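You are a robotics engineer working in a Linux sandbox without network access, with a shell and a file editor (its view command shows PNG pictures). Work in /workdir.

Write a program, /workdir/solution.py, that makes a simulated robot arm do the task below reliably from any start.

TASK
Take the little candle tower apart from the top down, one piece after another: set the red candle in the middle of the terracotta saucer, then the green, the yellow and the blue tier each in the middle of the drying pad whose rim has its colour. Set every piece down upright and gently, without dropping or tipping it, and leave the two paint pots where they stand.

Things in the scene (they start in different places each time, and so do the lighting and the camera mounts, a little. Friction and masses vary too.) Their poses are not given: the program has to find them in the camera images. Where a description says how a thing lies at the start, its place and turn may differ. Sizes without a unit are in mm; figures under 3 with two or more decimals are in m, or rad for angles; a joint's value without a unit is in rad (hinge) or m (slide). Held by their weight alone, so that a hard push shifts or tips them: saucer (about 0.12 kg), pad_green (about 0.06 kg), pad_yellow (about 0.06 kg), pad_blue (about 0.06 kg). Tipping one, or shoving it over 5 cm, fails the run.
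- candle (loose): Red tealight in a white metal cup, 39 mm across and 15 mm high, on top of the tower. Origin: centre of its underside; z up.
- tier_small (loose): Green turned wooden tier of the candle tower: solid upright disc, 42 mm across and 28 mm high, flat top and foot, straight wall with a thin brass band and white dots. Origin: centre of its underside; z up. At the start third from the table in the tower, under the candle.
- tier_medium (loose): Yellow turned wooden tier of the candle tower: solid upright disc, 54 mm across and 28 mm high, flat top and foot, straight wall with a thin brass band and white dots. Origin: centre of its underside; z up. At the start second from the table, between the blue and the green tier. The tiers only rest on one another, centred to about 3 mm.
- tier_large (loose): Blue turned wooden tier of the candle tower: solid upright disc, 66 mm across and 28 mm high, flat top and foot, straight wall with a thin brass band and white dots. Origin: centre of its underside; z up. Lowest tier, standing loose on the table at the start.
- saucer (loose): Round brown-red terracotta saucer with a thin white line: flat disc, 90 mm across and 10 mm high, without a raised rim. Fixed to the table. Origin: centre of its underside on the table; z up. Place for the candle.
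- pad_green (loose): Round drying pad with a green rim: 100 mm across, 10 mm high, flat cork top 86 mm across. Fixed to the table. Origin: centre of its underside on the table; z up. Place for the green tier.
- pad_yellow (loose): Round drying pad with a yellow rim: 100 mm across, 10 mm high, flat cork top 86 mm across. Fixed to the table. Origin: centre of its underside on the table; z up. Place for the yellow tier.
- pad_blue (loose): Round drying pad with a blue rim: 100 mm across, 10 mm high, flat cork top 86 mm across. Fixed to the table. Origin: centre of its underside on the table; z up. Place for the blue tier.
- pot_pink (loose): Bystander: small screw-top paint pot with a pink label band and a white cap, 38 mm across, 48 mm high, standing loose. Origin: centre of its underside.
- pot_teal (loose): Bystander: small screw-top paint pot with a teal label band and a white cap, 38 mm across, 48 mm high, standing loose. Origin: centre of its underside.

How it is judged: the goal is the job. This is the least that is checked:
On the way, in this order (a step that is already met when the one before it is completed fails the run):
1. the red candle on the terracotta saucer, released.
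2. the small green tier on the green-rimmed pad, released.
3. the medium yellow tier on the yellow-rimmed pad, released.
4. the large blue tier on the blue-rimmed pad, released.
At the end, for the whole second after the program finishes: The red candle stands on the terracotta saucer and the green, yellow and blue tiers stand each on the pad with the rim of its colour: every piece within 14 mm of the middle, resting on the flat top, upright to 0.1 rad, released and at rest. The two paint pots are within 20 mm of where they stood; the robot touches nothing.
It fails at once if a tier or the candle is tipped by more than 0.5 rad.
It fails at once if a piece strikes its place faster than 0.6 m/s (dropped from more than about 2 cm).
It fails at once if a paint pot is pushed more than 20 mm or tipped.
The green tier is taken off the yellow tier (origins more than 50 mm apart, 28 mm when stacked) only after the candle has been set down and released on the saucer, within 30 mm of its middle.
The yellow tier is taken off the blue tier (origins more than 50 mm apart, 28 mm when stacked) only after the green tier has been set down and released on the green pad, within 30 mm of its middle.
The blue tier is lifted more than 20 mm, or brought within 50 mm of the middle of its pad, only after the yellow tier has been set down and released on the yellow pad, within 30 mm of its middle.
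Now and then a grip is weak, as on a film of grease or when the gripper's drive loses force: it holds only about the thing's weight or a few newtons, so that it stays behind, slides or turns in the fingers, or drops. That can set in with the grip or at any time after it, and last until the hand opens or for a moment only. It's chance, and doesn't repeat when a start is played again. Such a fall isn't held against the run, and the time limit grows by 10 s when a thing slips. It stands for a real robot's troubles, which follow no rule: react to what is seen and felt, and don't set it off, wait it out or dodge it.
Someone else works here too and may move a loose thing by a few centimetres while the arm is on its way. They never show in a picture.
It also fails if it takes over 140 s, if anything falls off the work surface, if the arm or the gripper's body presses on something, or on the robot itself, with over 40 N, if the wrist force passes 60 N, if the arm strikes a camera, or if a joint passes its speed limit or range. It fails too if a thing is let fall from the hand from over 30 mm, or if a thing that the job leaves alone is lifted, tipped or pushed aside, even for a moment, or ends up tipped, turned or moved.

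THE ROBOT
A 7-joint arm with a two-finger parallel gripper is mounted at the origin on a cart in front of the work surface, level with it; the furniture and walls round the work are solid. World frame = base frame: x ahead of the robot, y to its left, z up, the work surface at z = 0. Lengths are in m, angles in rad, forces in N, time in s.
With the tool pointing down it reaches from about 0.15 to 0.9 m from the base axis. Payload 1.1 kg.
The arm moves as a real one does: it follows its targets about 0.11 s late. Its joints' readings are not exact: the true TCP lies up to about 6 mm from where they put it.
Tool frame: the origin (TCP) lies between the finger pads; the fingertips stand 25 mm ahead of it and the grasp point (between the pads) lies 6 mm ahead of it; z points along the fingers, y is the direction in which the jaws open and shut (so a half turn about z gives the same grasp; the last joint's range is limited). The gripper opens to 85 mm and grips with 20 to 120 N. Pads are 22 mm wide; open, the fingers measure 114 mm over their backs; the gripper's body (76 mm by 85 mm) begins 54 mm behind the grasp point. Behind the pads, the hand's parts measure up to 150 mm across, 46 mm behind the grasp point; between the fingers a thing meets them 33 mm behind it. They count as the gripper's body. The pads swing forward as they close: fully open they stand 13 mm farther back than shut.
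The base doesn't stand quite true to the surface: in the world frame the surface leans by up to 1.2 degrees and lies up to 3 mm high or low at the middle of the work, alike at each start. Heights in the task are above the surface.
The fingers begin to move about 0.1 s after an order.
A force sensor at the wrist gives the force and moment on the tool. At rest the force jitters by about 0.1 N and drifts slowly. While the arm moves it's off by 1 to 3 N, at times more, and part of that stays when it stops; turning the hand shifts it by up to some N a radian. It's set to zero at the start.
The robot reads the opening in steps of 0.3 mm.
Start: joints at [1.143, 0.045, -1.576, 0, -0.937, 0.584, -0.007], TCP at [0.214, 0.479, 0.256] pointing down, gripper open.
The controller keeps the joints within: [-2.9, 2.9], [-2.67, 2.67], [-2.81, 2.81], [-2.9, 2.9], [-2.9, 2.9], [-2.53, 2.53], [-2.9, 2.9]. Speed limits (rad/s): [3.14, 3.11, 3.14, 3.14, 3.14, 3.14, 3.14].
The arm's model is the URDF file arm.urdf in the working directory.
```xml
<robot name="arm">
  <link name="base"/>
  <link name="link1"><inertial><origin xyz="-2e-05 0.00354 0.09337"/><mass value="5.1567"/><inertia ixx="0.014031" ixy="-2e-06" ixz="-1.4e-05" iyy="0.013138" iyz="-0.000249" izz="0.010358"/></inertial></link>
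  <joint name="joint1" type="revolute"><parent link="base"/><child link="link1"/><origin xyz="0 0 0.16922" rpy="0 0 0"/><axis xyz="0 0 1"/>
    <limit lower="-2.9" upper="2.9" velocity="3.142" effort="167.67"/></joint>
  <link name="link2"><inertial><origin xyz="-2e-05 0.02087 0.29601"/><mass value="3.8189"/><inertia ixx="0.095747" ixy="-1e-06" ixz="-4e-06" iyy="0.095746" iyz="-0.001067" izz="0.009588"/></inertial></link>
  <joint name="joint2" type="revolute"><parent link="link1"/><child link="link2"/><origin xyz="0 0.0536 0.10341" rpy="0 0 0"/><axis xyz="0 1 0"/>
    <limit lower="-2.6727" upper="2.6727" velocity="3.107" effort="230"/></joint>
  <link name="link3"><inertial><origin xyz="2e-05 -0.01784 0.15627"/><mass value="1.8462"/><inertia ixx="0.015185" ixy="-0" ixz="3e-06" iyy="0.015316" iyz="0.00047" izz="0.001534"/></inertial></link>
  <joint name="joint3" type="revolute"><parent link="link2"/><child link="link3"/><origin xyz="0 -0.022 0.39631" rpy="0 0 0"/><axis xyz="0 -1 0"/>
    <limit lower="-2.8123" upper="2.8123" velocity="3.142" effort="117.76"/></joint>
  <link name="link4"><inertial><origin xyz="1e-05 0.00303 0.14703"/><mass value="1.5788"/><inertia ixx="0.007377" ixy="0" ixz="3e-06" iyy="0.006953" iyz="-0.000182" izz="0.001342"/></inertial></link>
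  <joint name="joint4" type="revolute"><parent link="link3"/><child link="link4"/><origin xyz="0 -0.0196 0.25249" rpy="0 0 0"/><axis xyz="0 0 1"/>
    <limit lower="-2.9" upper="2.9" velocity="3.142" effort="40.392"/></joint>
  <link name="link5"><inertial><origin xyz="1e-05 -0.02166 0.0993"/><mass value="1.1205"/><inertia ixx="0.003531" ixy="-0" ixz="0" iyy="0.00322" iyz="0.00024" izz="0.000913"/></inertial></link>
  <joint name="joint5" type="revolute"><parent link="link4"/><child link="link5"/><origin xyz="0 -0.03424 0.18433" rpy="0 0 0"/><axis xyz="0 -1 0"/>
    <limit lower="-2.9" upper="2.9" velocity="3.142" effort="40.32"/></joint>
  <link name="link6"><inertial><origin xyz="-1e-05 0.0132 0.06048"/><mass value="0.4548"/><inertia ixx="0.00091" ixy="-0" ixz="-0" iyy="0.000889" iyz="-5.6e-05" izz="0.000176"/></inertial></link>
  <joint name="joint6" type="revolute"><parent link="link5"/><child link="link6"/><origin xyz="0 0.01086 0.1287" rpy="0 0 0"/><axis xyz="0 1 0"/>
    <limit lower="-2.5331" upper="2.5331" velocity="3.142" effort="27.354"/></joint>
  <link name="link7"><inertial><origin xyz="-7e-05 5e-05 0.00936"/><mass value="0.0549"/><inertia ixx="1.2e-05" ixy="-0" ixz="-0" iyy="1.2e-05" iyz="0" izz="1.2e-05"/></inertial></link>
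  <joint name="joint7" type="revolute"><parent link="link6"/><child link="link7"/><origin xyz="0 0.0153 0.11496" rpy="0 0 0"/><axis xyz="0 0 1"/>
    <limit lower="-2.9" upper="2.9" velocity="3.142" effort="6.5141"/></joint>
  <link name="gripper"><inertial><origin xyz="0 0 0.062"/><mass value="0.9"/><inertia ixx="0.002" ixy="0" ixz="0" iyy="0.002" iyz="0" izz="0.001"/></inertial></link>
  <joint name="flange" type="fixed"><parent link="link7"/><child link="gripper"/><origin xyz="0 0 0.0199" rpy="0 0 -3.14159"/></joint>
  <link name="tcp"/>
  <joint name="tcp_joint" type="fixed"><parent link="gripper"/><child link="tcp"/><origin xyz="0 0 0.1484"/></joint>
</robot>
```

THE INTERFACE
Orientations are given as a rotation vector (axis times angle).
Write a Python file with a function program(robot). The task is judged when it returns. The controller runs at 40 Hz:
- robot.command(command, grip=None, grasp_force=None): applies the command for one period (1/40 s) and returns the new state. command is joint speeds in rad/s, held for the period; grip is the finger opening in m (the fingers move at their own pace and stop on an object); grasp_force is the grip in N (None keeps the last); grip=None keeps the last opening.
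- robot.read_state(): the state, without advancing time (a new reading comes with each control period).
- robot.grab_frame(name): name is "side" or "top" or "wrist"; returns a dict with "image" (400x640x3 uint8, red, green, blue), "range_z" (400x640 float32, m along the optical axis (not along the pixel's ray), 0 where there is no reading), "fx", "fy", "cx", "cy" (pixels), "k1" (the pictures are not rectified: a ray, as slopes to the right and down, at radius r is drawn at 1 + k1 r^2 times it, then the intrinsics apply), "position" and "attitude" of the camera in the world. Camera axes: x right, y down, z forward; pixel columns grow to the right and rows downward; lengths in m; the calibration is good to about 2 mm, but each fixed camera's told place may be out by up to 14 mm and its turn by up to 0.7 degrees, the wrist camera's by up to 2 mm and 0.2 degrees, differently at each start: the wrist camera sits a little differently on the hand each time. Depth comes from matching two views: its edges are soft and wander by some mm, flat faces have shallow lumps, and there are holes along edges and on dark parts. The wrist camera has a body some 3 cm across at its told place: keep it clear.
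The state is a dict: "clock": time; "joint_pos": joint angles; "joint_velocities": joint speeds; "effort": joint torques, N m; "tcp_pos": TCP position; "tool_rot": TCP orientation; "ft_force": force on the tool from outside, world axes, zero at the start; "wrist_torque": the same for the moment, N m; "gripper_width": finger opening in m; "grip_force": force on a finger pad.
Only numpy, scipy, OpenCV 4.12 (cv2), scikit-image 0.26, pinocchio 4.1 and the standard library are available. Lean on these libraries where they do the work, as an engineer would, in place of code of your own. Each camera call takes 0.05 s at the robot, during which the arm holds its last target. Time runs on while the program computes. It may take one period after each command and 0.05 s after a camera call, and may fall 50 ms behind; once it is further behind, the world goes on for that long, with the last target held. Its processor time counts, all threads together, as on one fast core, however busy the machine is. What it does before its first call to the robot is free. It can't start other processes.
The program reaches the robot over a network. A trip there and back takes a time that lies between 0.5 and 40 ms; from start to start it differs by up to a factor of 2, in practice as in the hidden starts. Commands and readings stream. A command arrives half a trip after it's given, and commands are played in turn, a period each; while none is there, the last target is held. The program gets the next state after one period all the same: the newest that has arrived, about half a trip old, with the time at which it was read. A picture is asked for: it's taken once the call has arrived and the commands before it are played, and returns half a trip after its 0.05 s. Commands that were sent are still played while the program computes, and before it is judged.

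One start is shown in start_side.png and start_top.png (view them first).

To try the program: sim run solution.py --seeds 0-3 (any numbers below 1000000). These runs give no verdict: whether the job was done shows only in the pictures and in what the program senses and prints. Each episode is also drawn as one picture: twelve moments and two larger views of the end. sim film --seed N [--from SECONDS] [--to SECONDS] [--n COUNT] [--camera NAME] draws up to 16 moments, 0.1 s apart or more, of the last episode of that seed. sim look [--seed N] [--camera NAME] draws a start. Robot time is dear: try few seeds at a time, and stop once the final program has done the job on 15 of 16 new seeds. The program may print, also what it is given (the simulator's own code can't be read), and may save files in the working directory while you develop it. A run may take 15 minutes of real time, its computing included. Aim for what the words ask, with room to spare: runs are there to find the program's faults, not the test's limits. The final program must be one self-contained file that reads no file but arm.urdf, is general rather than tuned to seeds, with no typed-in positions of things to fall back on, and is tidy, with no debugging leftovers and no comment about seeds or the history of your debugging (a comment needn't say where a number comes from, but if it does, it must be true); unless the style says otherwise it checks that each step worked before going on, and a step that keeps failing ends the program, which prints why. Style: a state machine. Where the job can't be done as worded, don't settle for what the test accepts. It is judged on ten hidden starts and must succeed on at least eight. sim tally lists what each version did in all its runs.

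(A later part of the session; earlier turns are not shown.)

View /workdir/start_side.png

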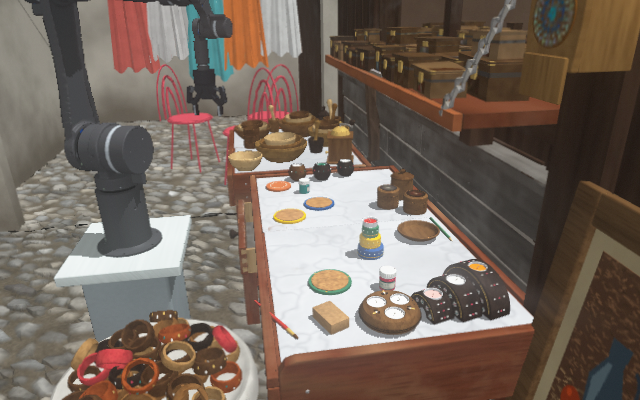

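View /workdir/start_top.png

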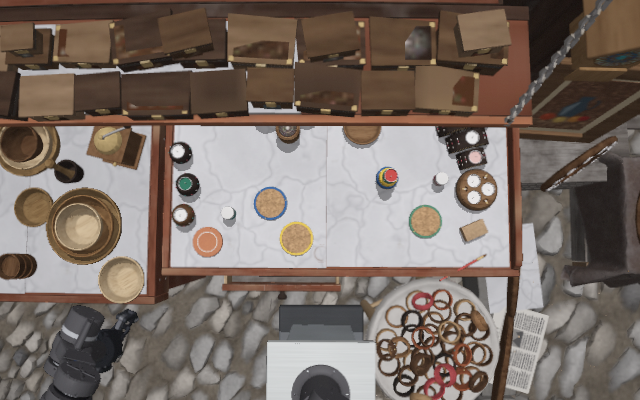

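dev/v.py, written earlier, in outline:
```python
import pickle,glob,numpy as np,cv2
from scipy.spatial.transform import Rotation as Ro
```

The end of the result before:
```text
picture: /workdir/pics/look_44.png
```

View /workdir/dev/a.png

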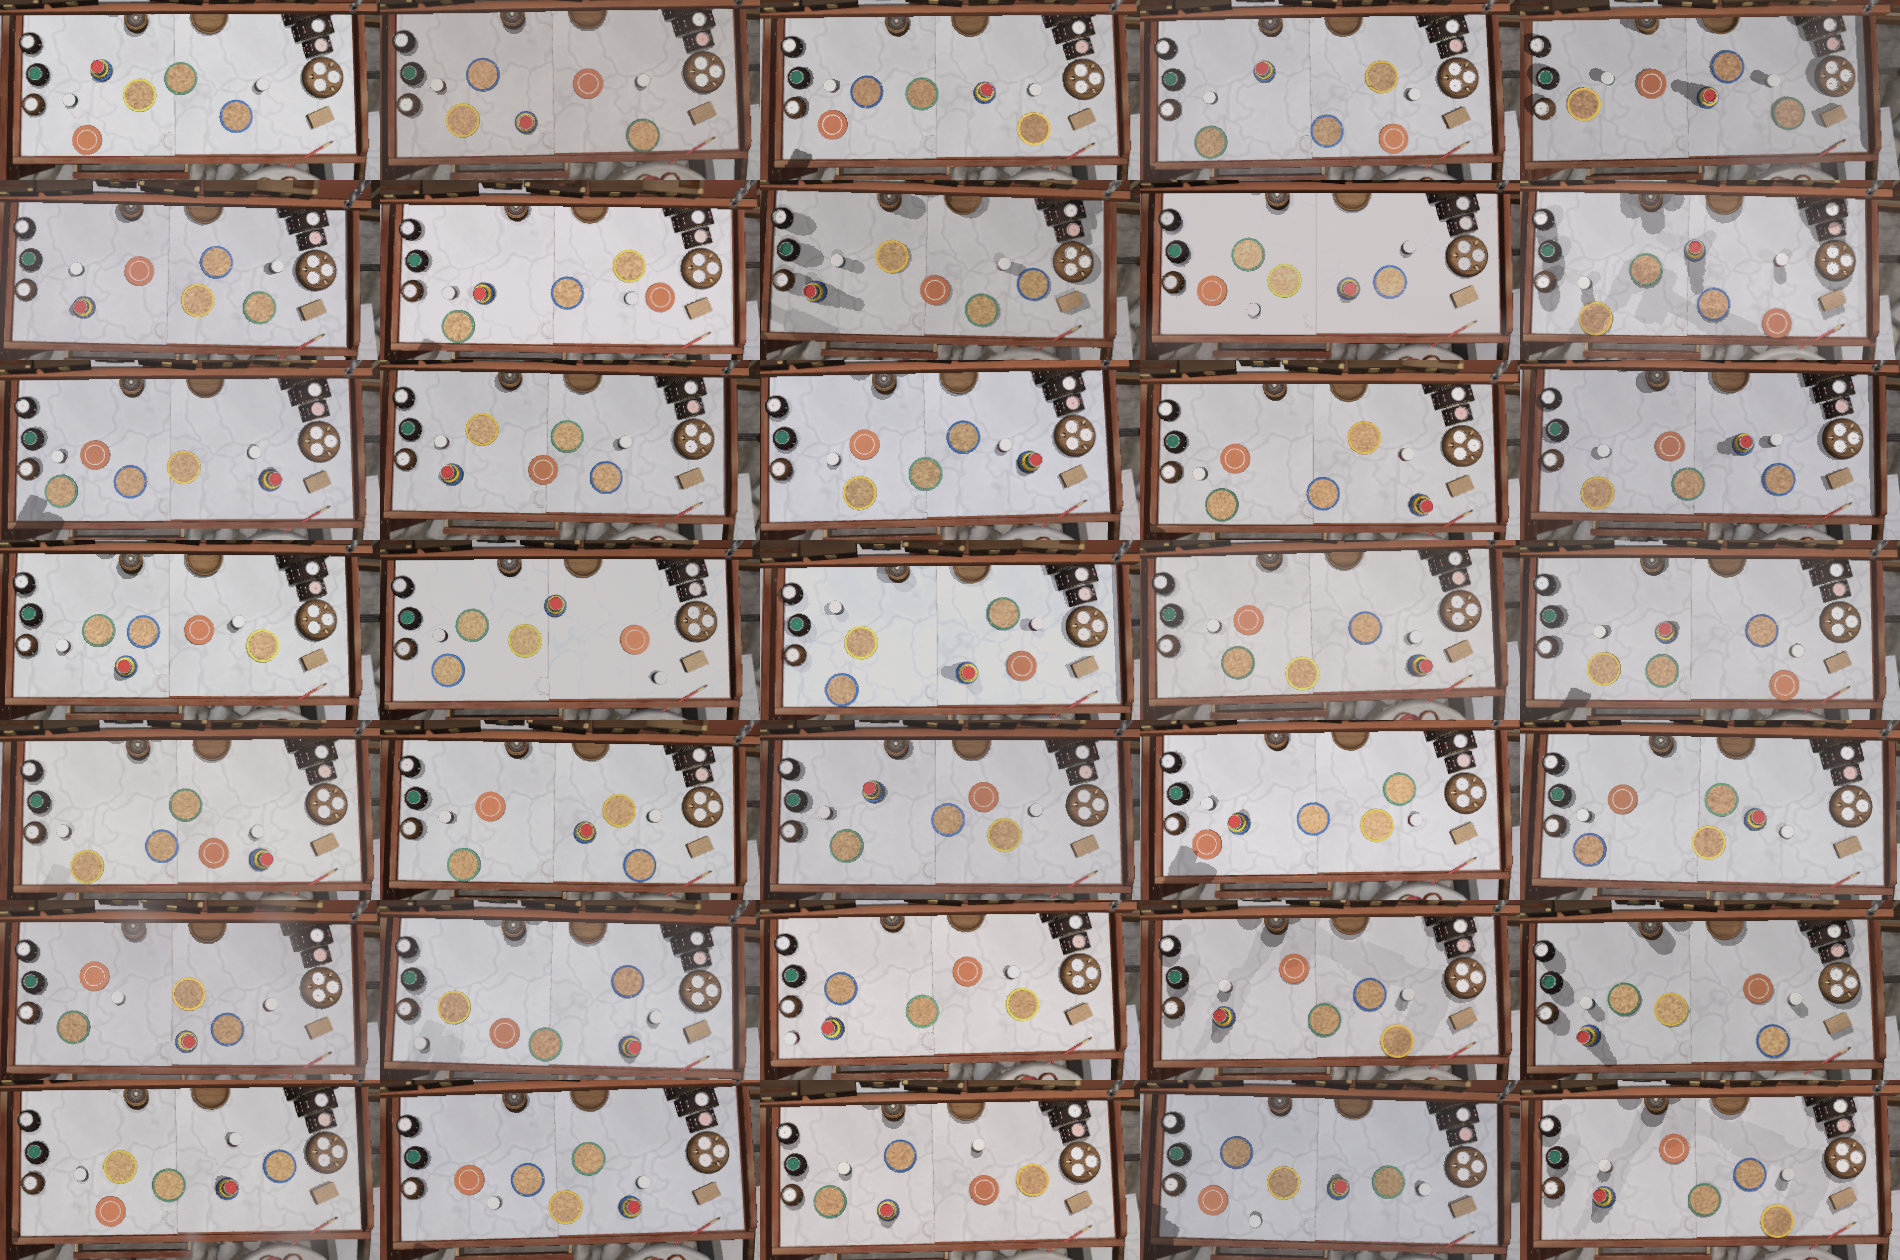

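```bash
cd /workdir; cat > dev/probe.py <<'E'
import pickle, numpy as np, cv2, pinocchio as pin
from scipy.spatial.transform import Rotation as Ro
DT=.025
def cloud(f):
    v,u=np.mgrid[:400,:640]
    xd=(u-f['cx'])/f['fx'];yd=(v-f['cy'])/f['fy'];x,y=xd,yd
    for i in range(4):
        s=1+f['k1']*(x*x+y*y);x,y=xd/s,yd/s
    z=f['range_z'];P=np.stack([x*z,y*z,z],-1)
    return P@Ro.from_rotvec(f['attitude']).as_matrix().T+f['position']
def down(yaw): return Ro.from_euler('z',yaw).as_matrix()@np.diag([1.,-1,-1])
class Arm:
    def __init__(s,r):
        s.r=r;s.m=pin.buildModelFromUrdf('arm.urdf');s.d=s.m.createData();s.f=s.m.getFrameId('tcp')
        s.s=r.read_state();s.q=s.s['joint_pos'].copy();s.p=s.s['tcp_pos'].copy();s.yaw=s.q[0]-s.q[6];s.log=[]
    def step(s,p,yaw,**k):
        q=s.q.copy()
        for i in range(2):
            J=pin.computeFrameJacobian(s.m,s.d,q,s.f,pin.LOCAL_WORLD_ALIGNED);pin.framesForwardKinematics(s.m,s.d,q);T=s.d.oMf[s.f]
            q+=np.linalg.solve(np.vstack([J,np.eye(7)[5]]),np.r_[p-T.translation,pin.log3(down(yaw)@T.rotation.T),.584-q[5]])
        v=(q-s.q)/DT;s.q=q;s.p=p;s.yaw=yaw;s.s=s.r.command(v,**k);s.log.append((p,s.s))
    def move(s,p,yaw,v=.25):
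        p=np.array(p);p0,y0=s.p,s.yaw;n=int(max(np.linalg.norm(p-p0)/v,abs(yaw-y0)/1.,.4)*1.5/DT)
        for t in np.arange(1,n+1)/n:
            a=t**3*(10-15*t+6*t*t);s.step(p0+a*(p-p0),y0+a*(yaw-y0))
        s.wait(.4);print('err',((s.s['tcp_pos']-p)*1e3).round(2),s.s['ft_force'].round(2))
    def wait(s,t,**k):
        for i in range(int(t/DT)): s.step(s.p,s.yaw,**k)
def program(robot):
    a=Arm(robot);F=[]
    def g(n='wrist'):
        f=robot.grab_frame(n);f['state']=a.s;f['name']=n;F.append(f);return f
    f=g('top');g('side');P=cloud(f);h=cv2.cvtColor(f['image'],cv2.COLOR_RGB2HSV)
    m=((h[...,0]<5)|(h[...,0]>174))&(h[...,1]>90)&(h[...,2]>130)&(P[...,2]>.05)&(P[...,2]<.14)&(P[...,0]>.37)&(P[...,0]<.7)&(abs(P[...,1])<.38)
    c=np.median(P[m],0);print(c)
    a.move([c[0]-.03,c[1],.19],0);f=g();P=cloud(f);h=cv2.cvtColor(f['image'],cv2.COLOR_RGB2HSV)
    m=((h[...,0]<5)|(h[...,0]>174))&(h[...,1]>90)&(P[...,2]>.08)&(P[...,2]<.12)
    c=np.median(P[m],0);print(c)
    a.move([c[0],c[1],.145],0);g()
    a.move([c[0],c[1],.145],1.5);g()
    a.move([c[0],c[1],.145],-1.5);g()
    a.move([c[0],c[1],.145],0);g()
    a.move([c[0],c[1],c[2]-.008+.0235],0,.05);g()
    a.wait(1,grip=0,grasp_force=30);g();print(a.s['gripper_width'],a.s['grip_force'])
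    a.move([c[0],c[1],.15],0,.1);g()
    for y in (-.2,0,.2):
        a.move([.48,y,.15],0);g()
    a.move([c[0],c[1],.15],0);a.move([c[0],c[1],c[2]+.021],0,.1);f0=a.s['ft_force'][2]
    for i in range(60):
        a.step(a.p-[0,0,.008*DT],0);print(round(a.p[2]*1e3,1),round(a.s['tcp_pos'][2]*1e3,1),round(a.s['ft_force'][2]-f0,1),end=' | ')
        if a.s['ft_force'][2]-f0>2:break
    for i in range(12): a.wait(.03);print(round(a.s['ft_force'][2]-f0,1),end=' ')
    a.wait(.7,grip=.085);a.move([c[0],c[1],.15],0,.1);g()
    pickle.dump((F,a.log),open('dev/p_%d.pkl'%(c[1]*1000),'wb'))
E
sim run dev/probe.py --seeds 4,19; ls dev
```

```text
seed 4: ran (32.18 s)
  peaks (forces smoothed over 0.04 s; joint_speed as a share of its limit): {'wrist_N': 12.61, 'joint_speed': 0.38}
  printed:
    [ 0.43129453 -0.1922098   0.07606805]
    err [ 0.42 -0.1   0.69] [0.32 0.56 0.1 ]
    [ 0.44873963 -0.197448    0.09380231]
    err [ 0.22 -0.35 -0.04] [-0.02  0.75  0.12]
    err [ 0.54 -0.21  0.78] [-0.25 -0.09 -0.04]
    err [ 0.49 -0.36  0.85] [0.82 0.82 0.21]
    err [ 0.5  -0.36  0.84] [-0.26  0.7   0.37]
    err [ 0.57 -0.39  0.76] [0.16 0.82 0.27]
    0.03625 28.69512456119992
    err [ 0.47 -0.35  0.64] [-0.13  0.87 -0.27]
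    err [ 0.54 -0.06  0.37] [-0.25  0.81 -0.18]
    err [0.47 0.02 0.58] [-0.01  0.54 -0.  ]
    err [ 0.46 -0.03  0.74] [-0.33  0.62 -0.09]
    err [0.45 0.12 0.66] [-0.33  1.08  0.03]
    err [ 0.48 -0.16  0.37] [-0.13  0.67  0.04]
    114.6 115.2 -0.3 | 114.4 115.2 -0.2 | 114.2 115.2 -0.2 | 114.0 115.2 -0.2 | 113.8 115.2 -0.4 | 113.6 115.2 -0.1 | 113.4 115.2 0.1 | 113.2 115.1 -0.1 | 113.0 115.0 -0.0 | 112.8 114.8 0.1 | 112.6 114.7 -0.1 | 112.4 114.5 -0.0 | 112.2 114.4 -0.1 | 112.0 114.3 0.3 | 111.8 114.1 0.4 | 111.6 113.9 0.1 | 111.4 113.7 -0.1 | 111.2 113.4 -0.3 | 111.0 113.2 -0.4 | 110.8 112.9 0.2 | 110.6 112.6 -0.3 | 110.4 112.4 0.2 | 110.2 112.1 0.1 | 110.0 111.9 0.3 | 109.8 111.7 0.2 | 109.6 111.4 0.2 | 109.4 111.2 0.1 | 109.2 110.9 -0.4 | 109.0 110.7 -0.2 | 108.8 110.5 -0.1 | 108.6 110.3 4.8 | 7.6 7.3 6.1 6.8 6.2 6.2 6.5 6.5 6.5 6.5 6.5 6.5 err [ 0.41 -0.33  0.76] [-0.32  0.5  -0.02]
seed 19: ran (31.4 s)
  peaks (forces smoothed over 0.04 s; joint_speed as a share of its limit): {'wrist_N': 11.12, 'joint_speed': 0.38}
  printed:
    [0.6404606  0.14043425 0.0800961 ]
    err [0.42 0.27 0.94] [-0.1   0.07 -0.  ]
    [0.63265336 0.1281635  0.09143172]
    err [ 0.51 -0.11 -0.09] [ 0.26 -0.17 -0.  ]
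    err [ 0.49 -0.15  0.69] [-0.   -0.12 -0.39]
    err [0.45 0.09 0.72] [-0.03 -0.28 -0.12]
    err [0.45 0.1  0.72] [-0.1  -0.09 -0.4 ]
    err [0.62 0.13 0.84] [ 0.15  0.03 -0.14]
    0.03596 28.86554231872651
    err [0.46 0.09 0.75] [ 0.14 -0.16 -0.63]
    err [0.63 0.13 0.73] [ 0.54 -0.27 -0.4 ]
    err [ 0.37 -0.31  0.85] [ 0.29 -0.31 -0.22]
    err [0.49 0.12 0.75] [ 0.32 -0.17 -0.24]
    err [ 0.15  0.22 -0.1 ] [ 0.1   0.04 -0.15]
    err [0.42 0.26 0.49] [ 0.16 -0.07 -0.11]
    112.2 112.9 -0.1 | 112.0 112.9 -0.0 | 111.8 112.9 -0.1 | 111.6 112.9 0.1 | 111.4 112.9 -0.2 | 111.2 113.0 -0.3 | 111.0 113.0 0.4 | 110.8 113.0 -0.0 | 110.6 112.9 -0.2 | 110.4 112.8 -0.2 | 110.2 112.7 0.0 | 110.0 112.5 -0.3 | 109.8 112.3 -0.0 | 109.6 112.1 -0.2 | 109.4 111.9 -0.3 | 109.2 111.6 -0.3 | 109.0 111.3 0.0 | 108.8 111.0 -0.2 | 108.6 110.7 -0.0 | 108.4 110.5 0.1 | 108.2 110.2 0.1 | 108.0 109.9 0.0 | 107.8 109.7 -0.3 | 107.6 109.5 -0.4 | 107.4 109.2 -0.0 | 107.2 109.0 0.3 | 107.0 108.8 0.4 | 106.8 108.5 0.0 | 106.6 108.3 0.2 | 106.4 108.1 4.5 | 5.5 3.8 3.0 4.4 5.2 5.5 5.7 5.7 5.7 5.6 5.9 5.9 err [ 0.53 -0.04  0.85] [ 0.28 -0.06 -0.2 ]
seed 4 drawn, picture: /workdir/pics/film_8_4.png
seed 19 drawn, picture: /workdir/pics/film_8_19.png
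2 run
a.png
b.png
c.png
g_14223221.pkl
g_14223296.pkl
g_14223348.pkl
g_14223394.pkl
g_14227939.pkl
g_14228023.pkl
grab.py
p_-197.pkl
p_128.pkl
probe.py
v.py
v2.py
```

```bash
cd /workdir; cat > dev/v3.py <<'E'
from v import *
for i,p in enumerate(sorted(glob.glob('dev/p_*.pkl'))):
    F,log=pickle.load(open(p,'rb'));W=F[2:];T=[]
    for k in (0,1,2,5,6,7,8,9,10,11):
        f=W[k];P=cloud(f);h=cv2.applyColorMap(np.clip((P[...,2]+.02)/.16*255,0,255).astype('u1'),cv2.COLORMAP_TURBO);h[f['range_z']==0]=0
        T.append(f['image'][...,::-1])
        if k in(1,7):T.append(h)
    cv2.imwrite('dev/%s.png'%'ab'[i],np.vstack([np.hstack(T[k:k+3]) for k in(0,3,6,9)]))
    for f in W:
        P=cloud(f);h=cv2.cvtColor(f['image'],cv2.COLOR_RGB2HSV)
        m=((h[...,0]<5)|(h[...,0]>174))&(h[...,1]>90)&(P[...,2]>.07)&(P[...,2]<.2)
        m=cv2.erode(m.astype('u1'),np.ones((15,15)))>0
        t=(h[...,1]<25)&(abs(P[...,2])<.02)&(f['range_z']>0);q=P[t]
        a=np.linalg.lstsq(np.c_[q[:,:2]-f['state']['tcp_pos'][:2],np.ones(len(q))],q[:,2],rcond=None)
        print(P[m].mean(0).round(4),P[m][:,2].std().round(4),a[0].round(4),np.sqrt(a[1]/len(q)).round(4),f['state']['tcp_pos'].round(4))
E
python dev/v3.py
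```

View /workdir/dev/a.png

View /workdir/dev/b.png

```text
[ 0.452  -0.2006  0.0937] 0.0006 [-0.0028 -0.0101  0.003 ] [0.0015] [ 0.4017 -0.1923  0.1907]
[ 0.4453 -0.1989  0.0933] 0.0006 [-0.0084 -0.0097  0.0026] [0.0011] [ 0.449  -0.1978  0.145 ]
[ 0.4445 -0.1976  0.0934] 0.0006 [-0.0065 -0.0121  0.0027] [0.0013] [ 0.4493 -0.1977  0.1458]
[ 0.4454 -0.1934  0.0932] 0.0006 [-0.0076 -0.0074  0.0027] [0.0011] [ 0.4492 -0.1978  0.1458]
[ 0.4489 -0.1933  0.0933] 0.0006 [-0.0085 -0.0097  0.0026] [0.0011] [ 0.4492 -0.1978  0.1458]
[ 0.4465 -0.1947  0.0931] 0.0006 [-0.0087 -0.0098  0.0025] [0.0012] [ 0.4493 -0.1978  0.1101]
[ 0.4466 -0.2021  0.0932] 0.0005 [-0.0083 -0.0099  0.0025] [0.0012] [ 0.4494 -0.1979  0.1101]
[ 0.4488 -0.2015  0.1335] 0.0006 [-0.0082 -0.0097  0.0027] [0.0011] [ 0.4492 -0.1978  0.1506]
[ 0.4775 -0.2028  0.1332] 0.0006 [-0.0084 -0.0096  0.0023] [0.001] [ 0.4805 -0.2001  0.1504]
[0.4822 0.0025 0.1334] 0.0006 [-0.0066 -0.0082  0.0013] [0.0011] [0.4805 0.     0.1506]
[0.4807 0.1998 0.1336] 0.0006 [-0.0056 -0.0066  0.0003] [0.0012] [0.4805 0.2    0.1507]
[ 0.4457 -0.1963  0.0934] 0.0006 [-0.0084 -0.0097  0.0027] [0.0011] [ 0.4491 -0.1978  0.1508]
[0.6335 0.1273 0.0913] 0.0006 [-0.0036 -0.0075  0.0004] [0.0013] [0.6109 0.1407 0.1909]
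[0.6352 0.1304 0.0909] 0.0006 [-0.0041 -0.0076  0.0001] [0.0013] [0.6332 0.1281 0.1449]
[0.6341 0.1284 0.091 ] 0.0006 [-0.0029 -0.0061  0.0001] [0.0011] [0.6331 0.128  0.1457]
[0.6342 0.131  0.0909] 0.0006 [-0.0056 -0.0076  0.0001] [0.0014] [0.6331 0.1282 0.1457]
[0.6302 0.1309 0.0909] 0.0006 [-0.0041 -0.0077  0.0001] [0.0013] [0.6331 0.1283 0.1457]
[0.632  0.1303 0.0908] 0.0006 [-0.0048 -0.0077  0.0001] [0.0013] [0.6333 0.1283 0.1078]
[0.6328 0.1295 0.0908] 0.0006 [-0.0051 -0.0078  0.0001] [0.0013] [0.6335 0.1283 0.108 ]
[0.6321 0.1289 0.1334] 0.0006 [-0.0043 -0.0078  0.0002] [0.0014] [0.6331 0.1282 0.1507]
[ 0.4828 -0.1997  0.1335] 0.0006 [-0.0047 -0.0103  0.0034] [0.001] [ 0.4806 -0.1999  0.1507]
[ 0.4807 -0.0009  0.1336] 0.0006 [-0.0035 -0.0087  0.0023] [0.0008] [ 4.804e-01 -3.000e-04  1.508e-01]
[0.4808 0.1956 0.1335] 0.0005 [-0.0028 -0.0067  0.0013] [0.0012] [0.4805 0.2001 0.1507]
[0.6306 0.1288 0.091 ] 0.0006 [-0.004  -0.0076  0.0001] [0.0013] [0.6332 0.1281 0.1508]
```

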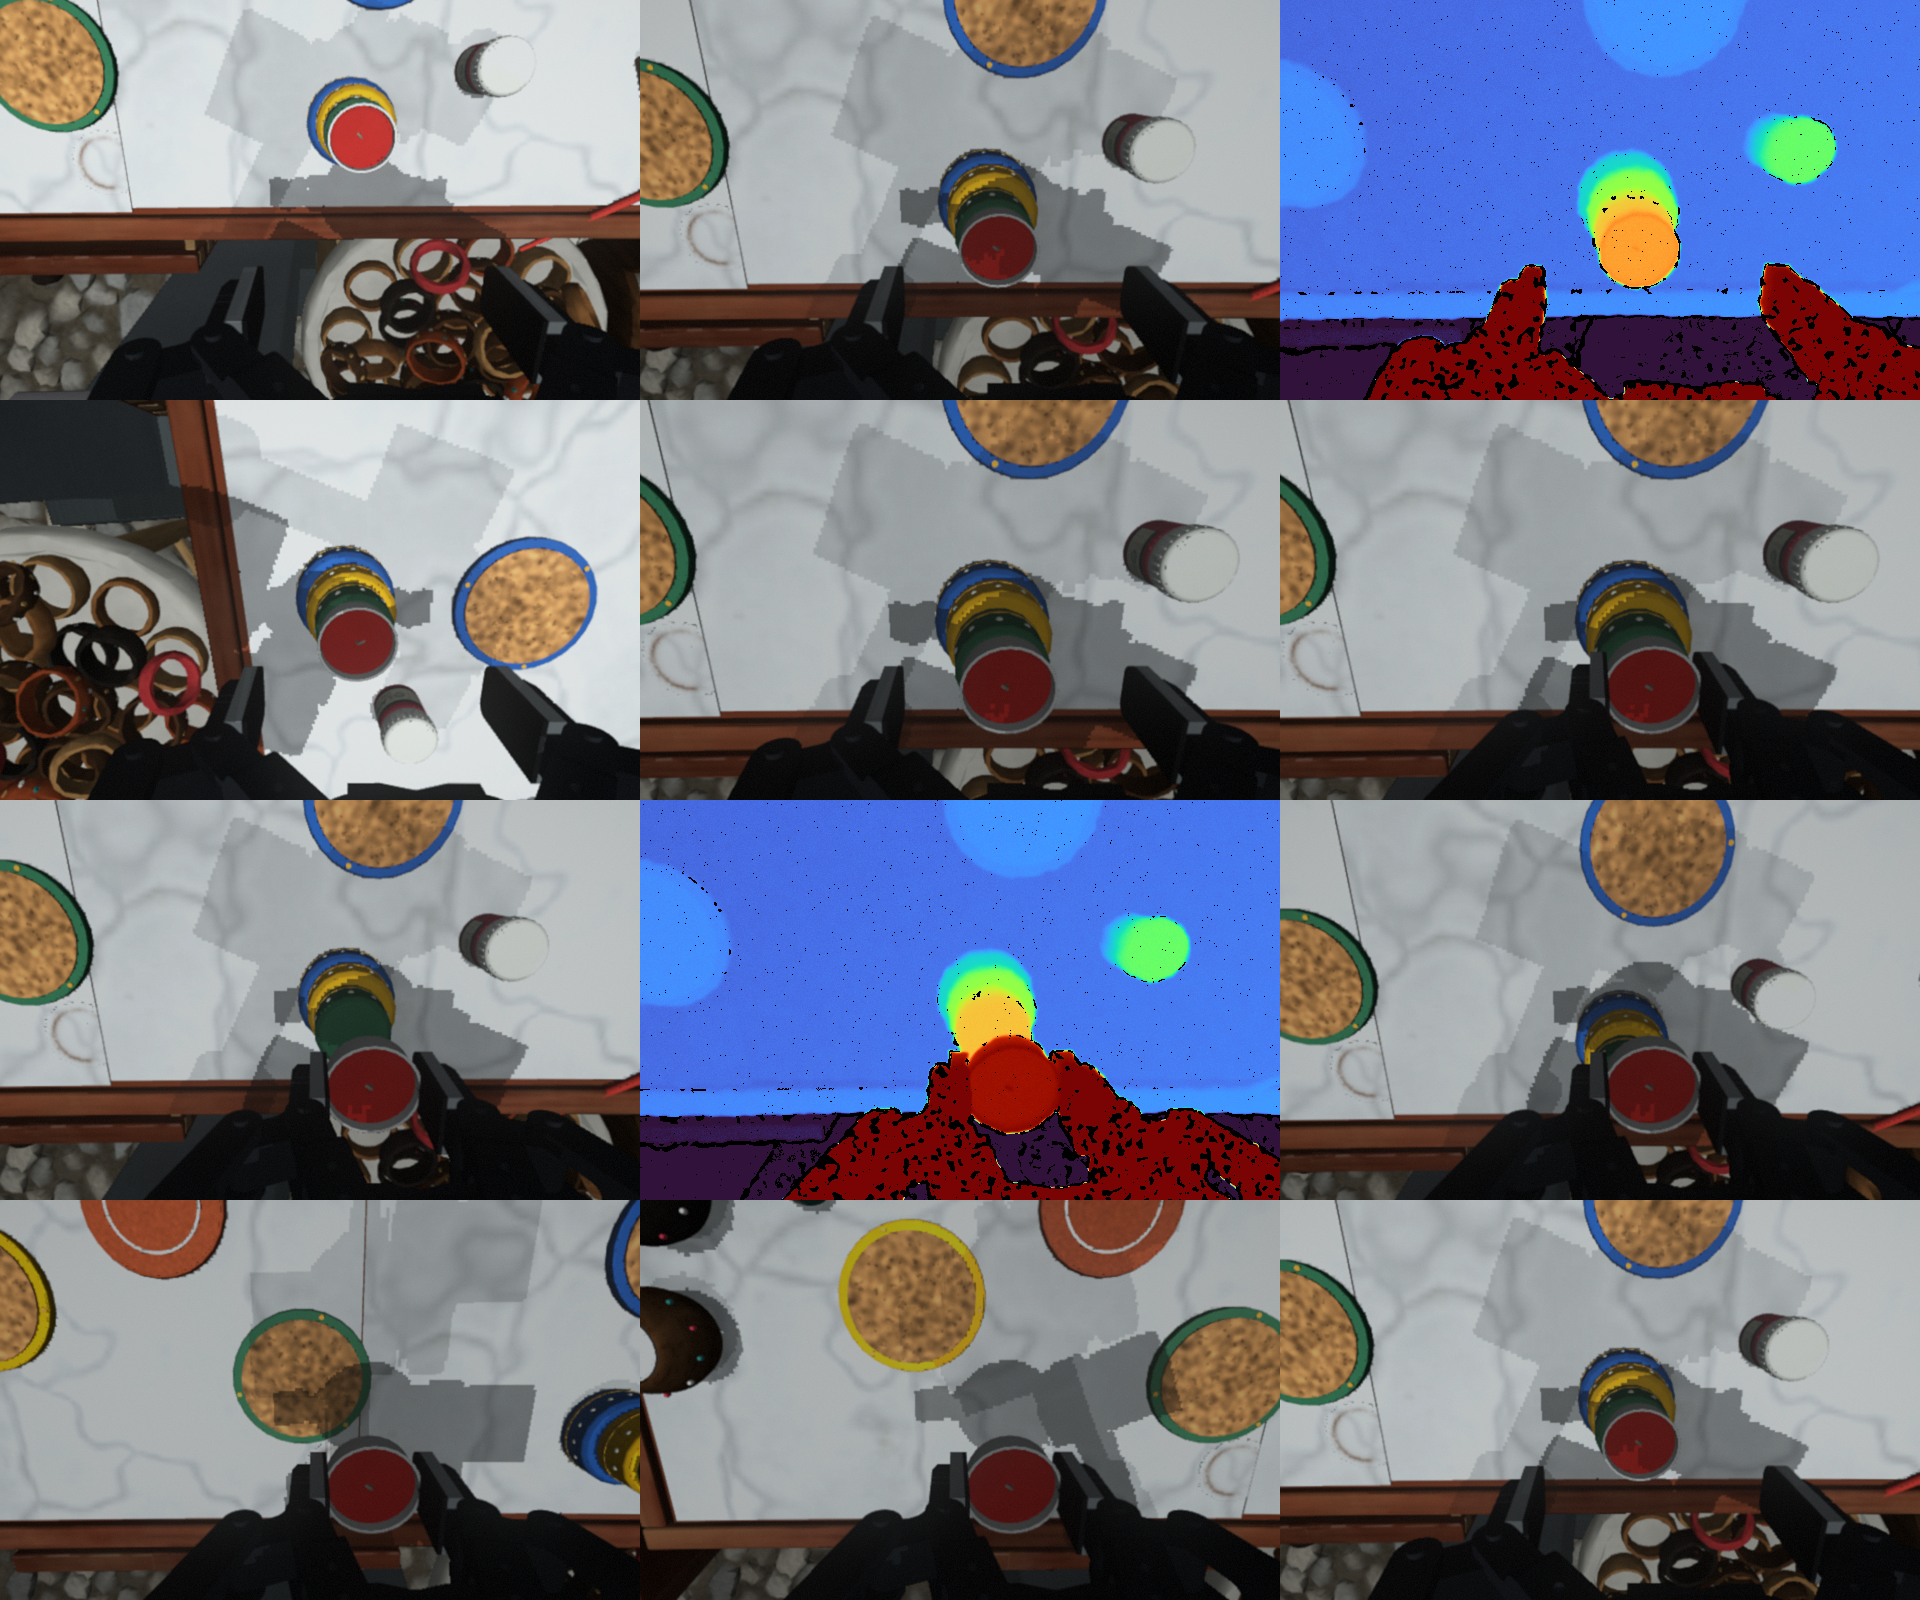

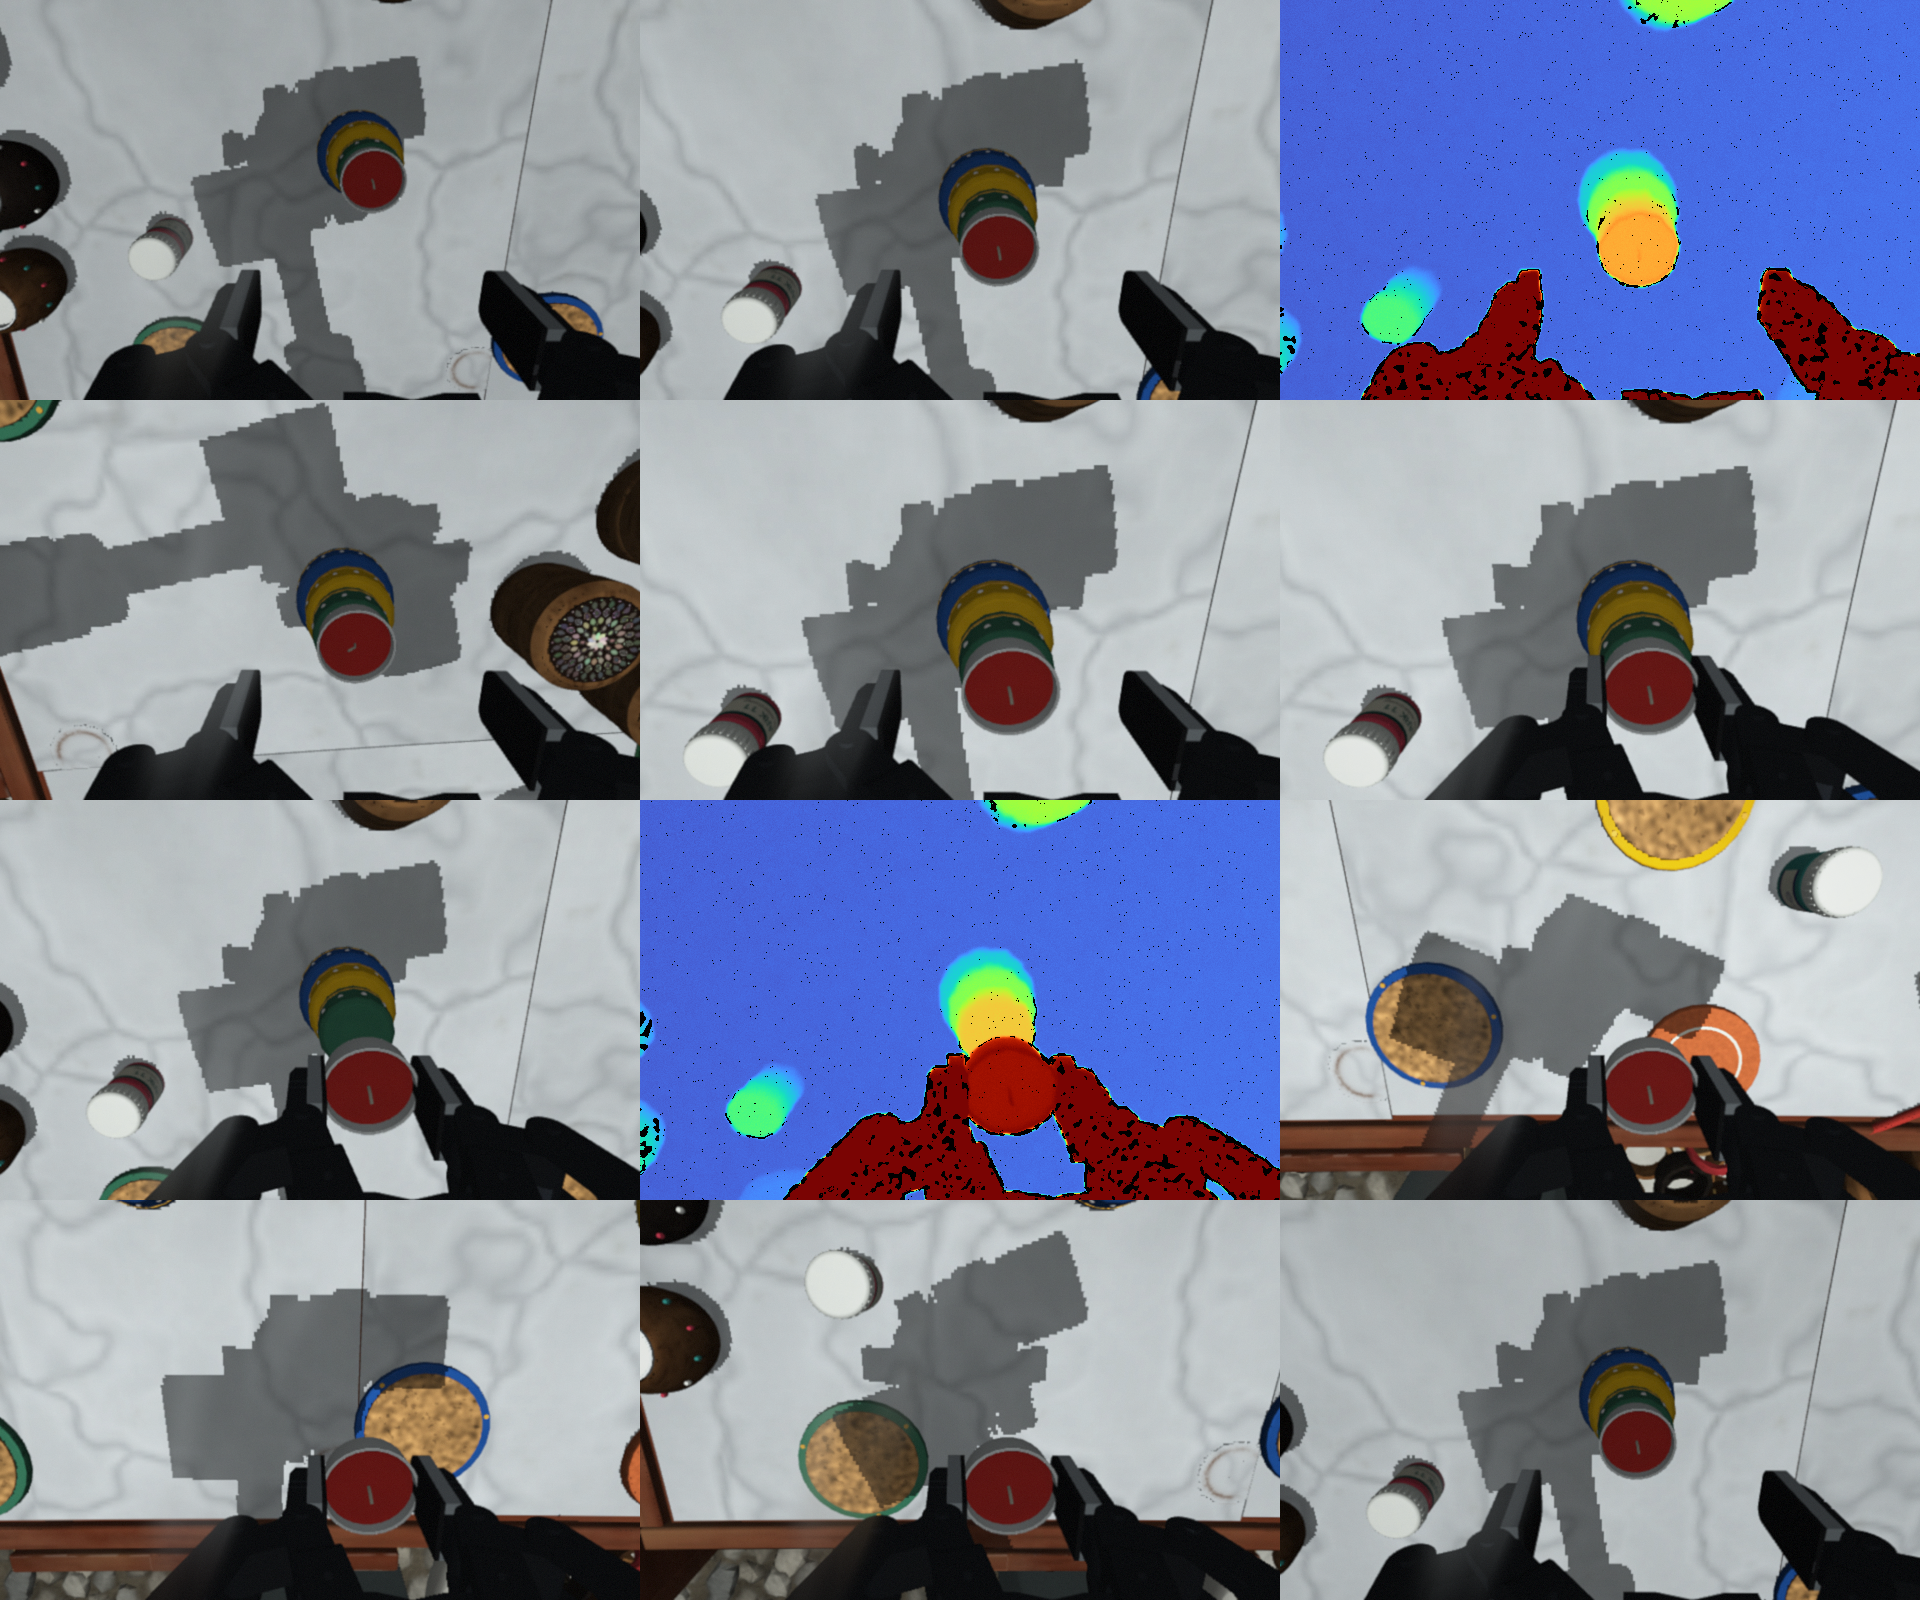

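```bash
cd /workdir; cat > dev/v4.py <<'E'
from v import *
ims=[]
for i,p in enumerate(sorted(glob.glob('dev/p_*.pkl'))):
    F,log=pickle.load(open(p,'rb'));W=F[2:];T=[];U=[]
    for k in (0,1,5,7):
        f=W[k];P=cloud(f);c=W[1]['state']['tcp_pos'];m=(abs(P[...,1]-c[1]-.001)<.003)&(f['range_z']>0)
        im=np.full((750,480,3),255,'u1');q=P[m];u=((q[:,0]-c[0]+.04)*5000).astype(int);v=(720-q[:,2]*5000).astype(int);ok=(u>=0)&(u<480)&(v>=0)&(v<750)
        for z in range(0,140,10):cv2.line(im,(0,720-z*5),(480,720-z*5),(220,220,220));cv2.putText(im,str(z),(0,720-z*5),0,.4,(0,0,0))
        for a,b,cc in zip(u[ok],v[ok],f['image'][m][ok]):cv2.circle(im,(int(a),int(b)),1,[int(x) for x in cc[::-1]],-1)
        T.append(im)
    ims.append(np.hstack(T))
cv2.imwrite('dev/a.png',np.vstack(ims))
cv2.imwrite('dev/b.png',np.hstack([cv2.convertScaleAbs(cv2.resize(W[k]['image'][130:350,270:450,::-1],None,fx=4,fy=4),alpha=1.6) for k in(5,7)]))
E
python dev/v4.py
```

View /workdir/dev/a.png

View /workdir/dev/b.png

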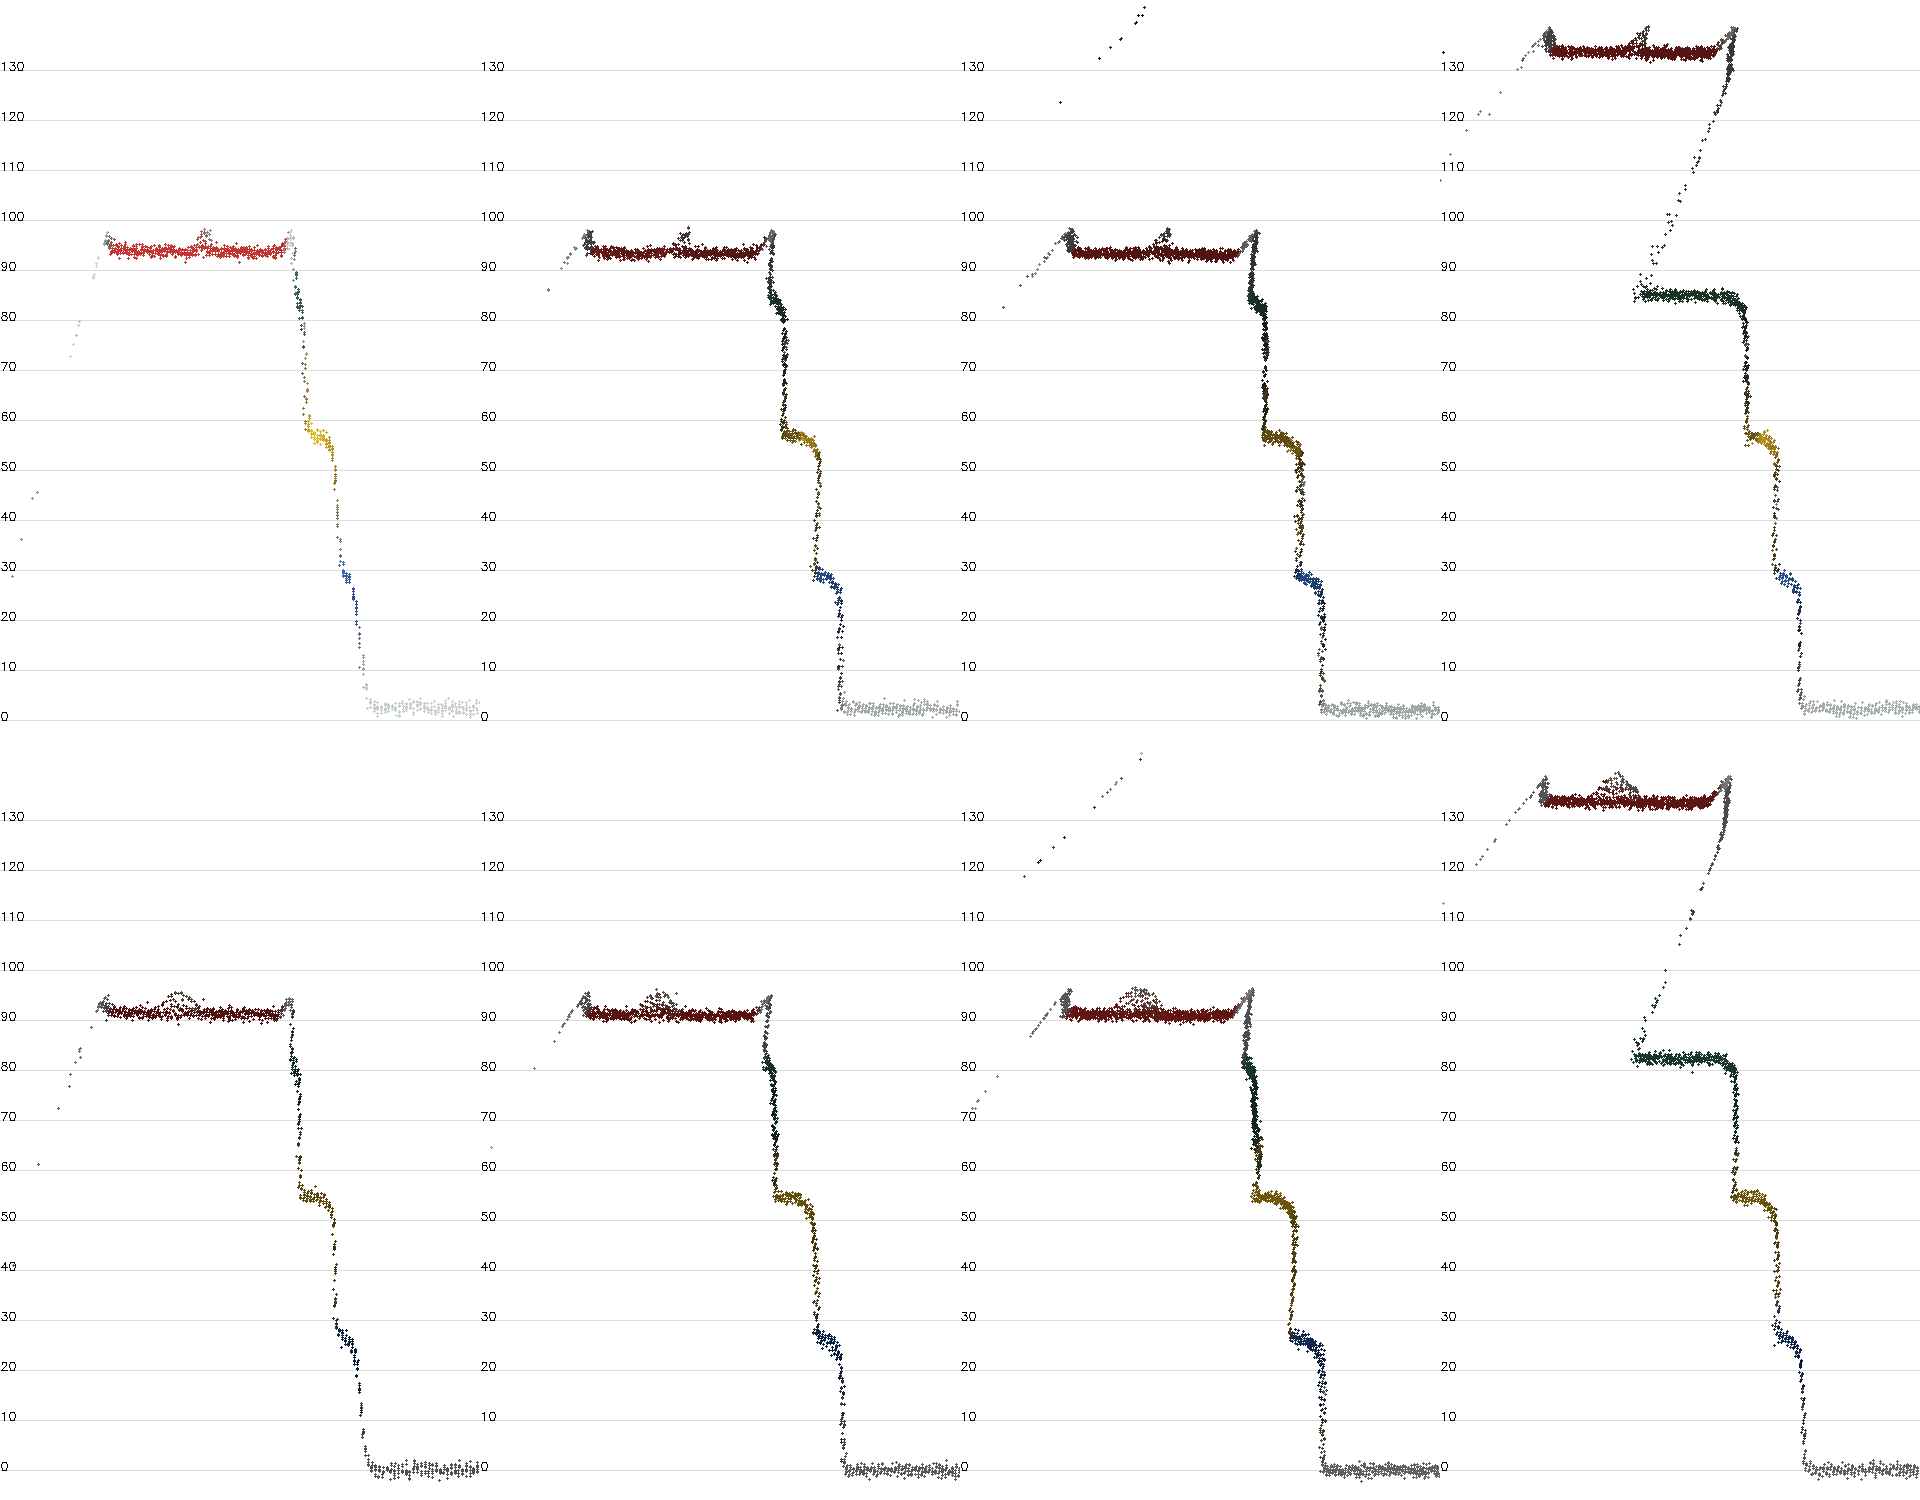

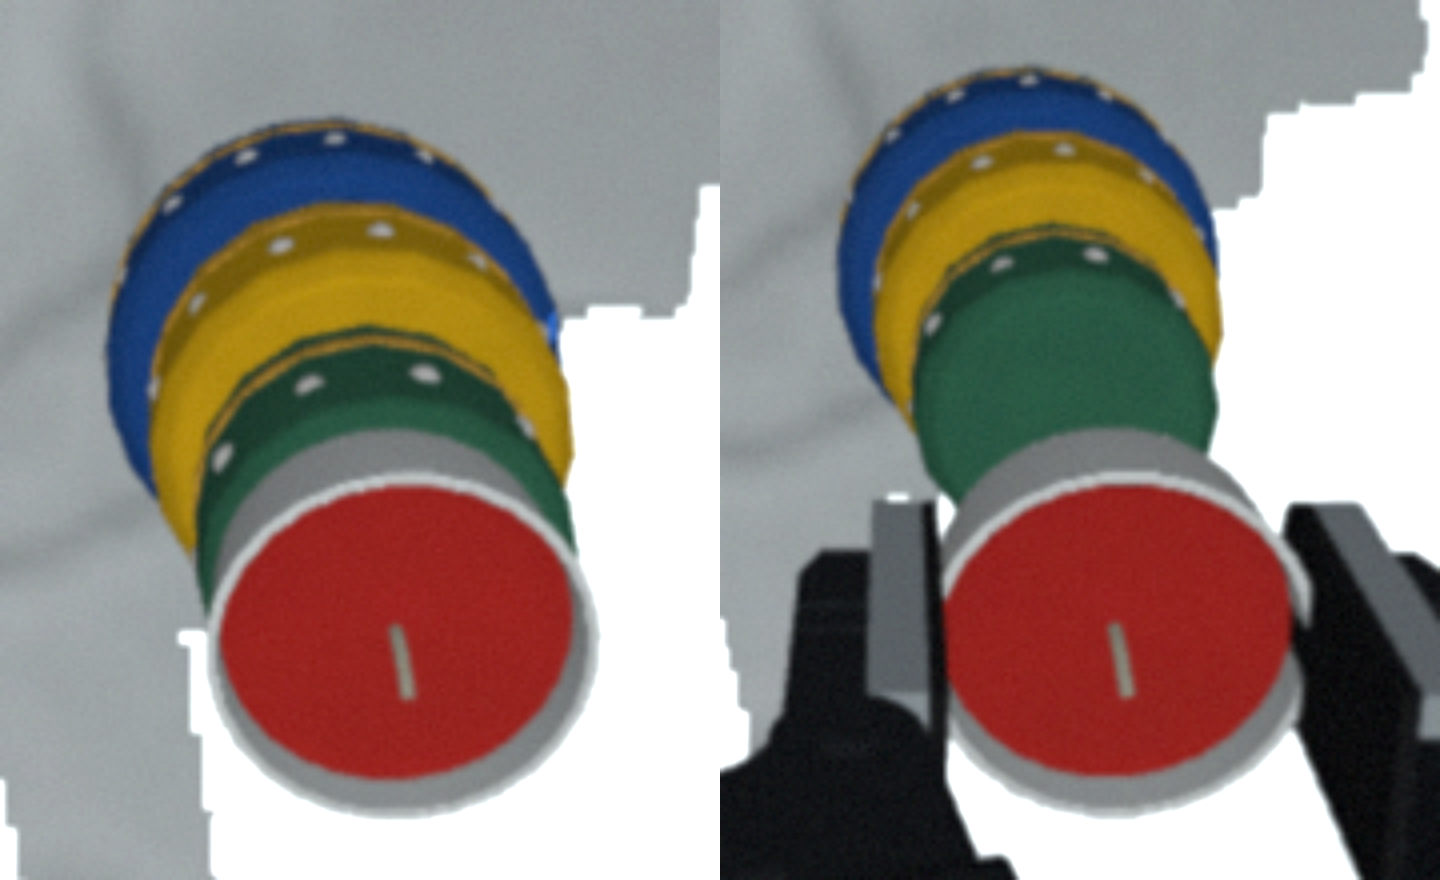

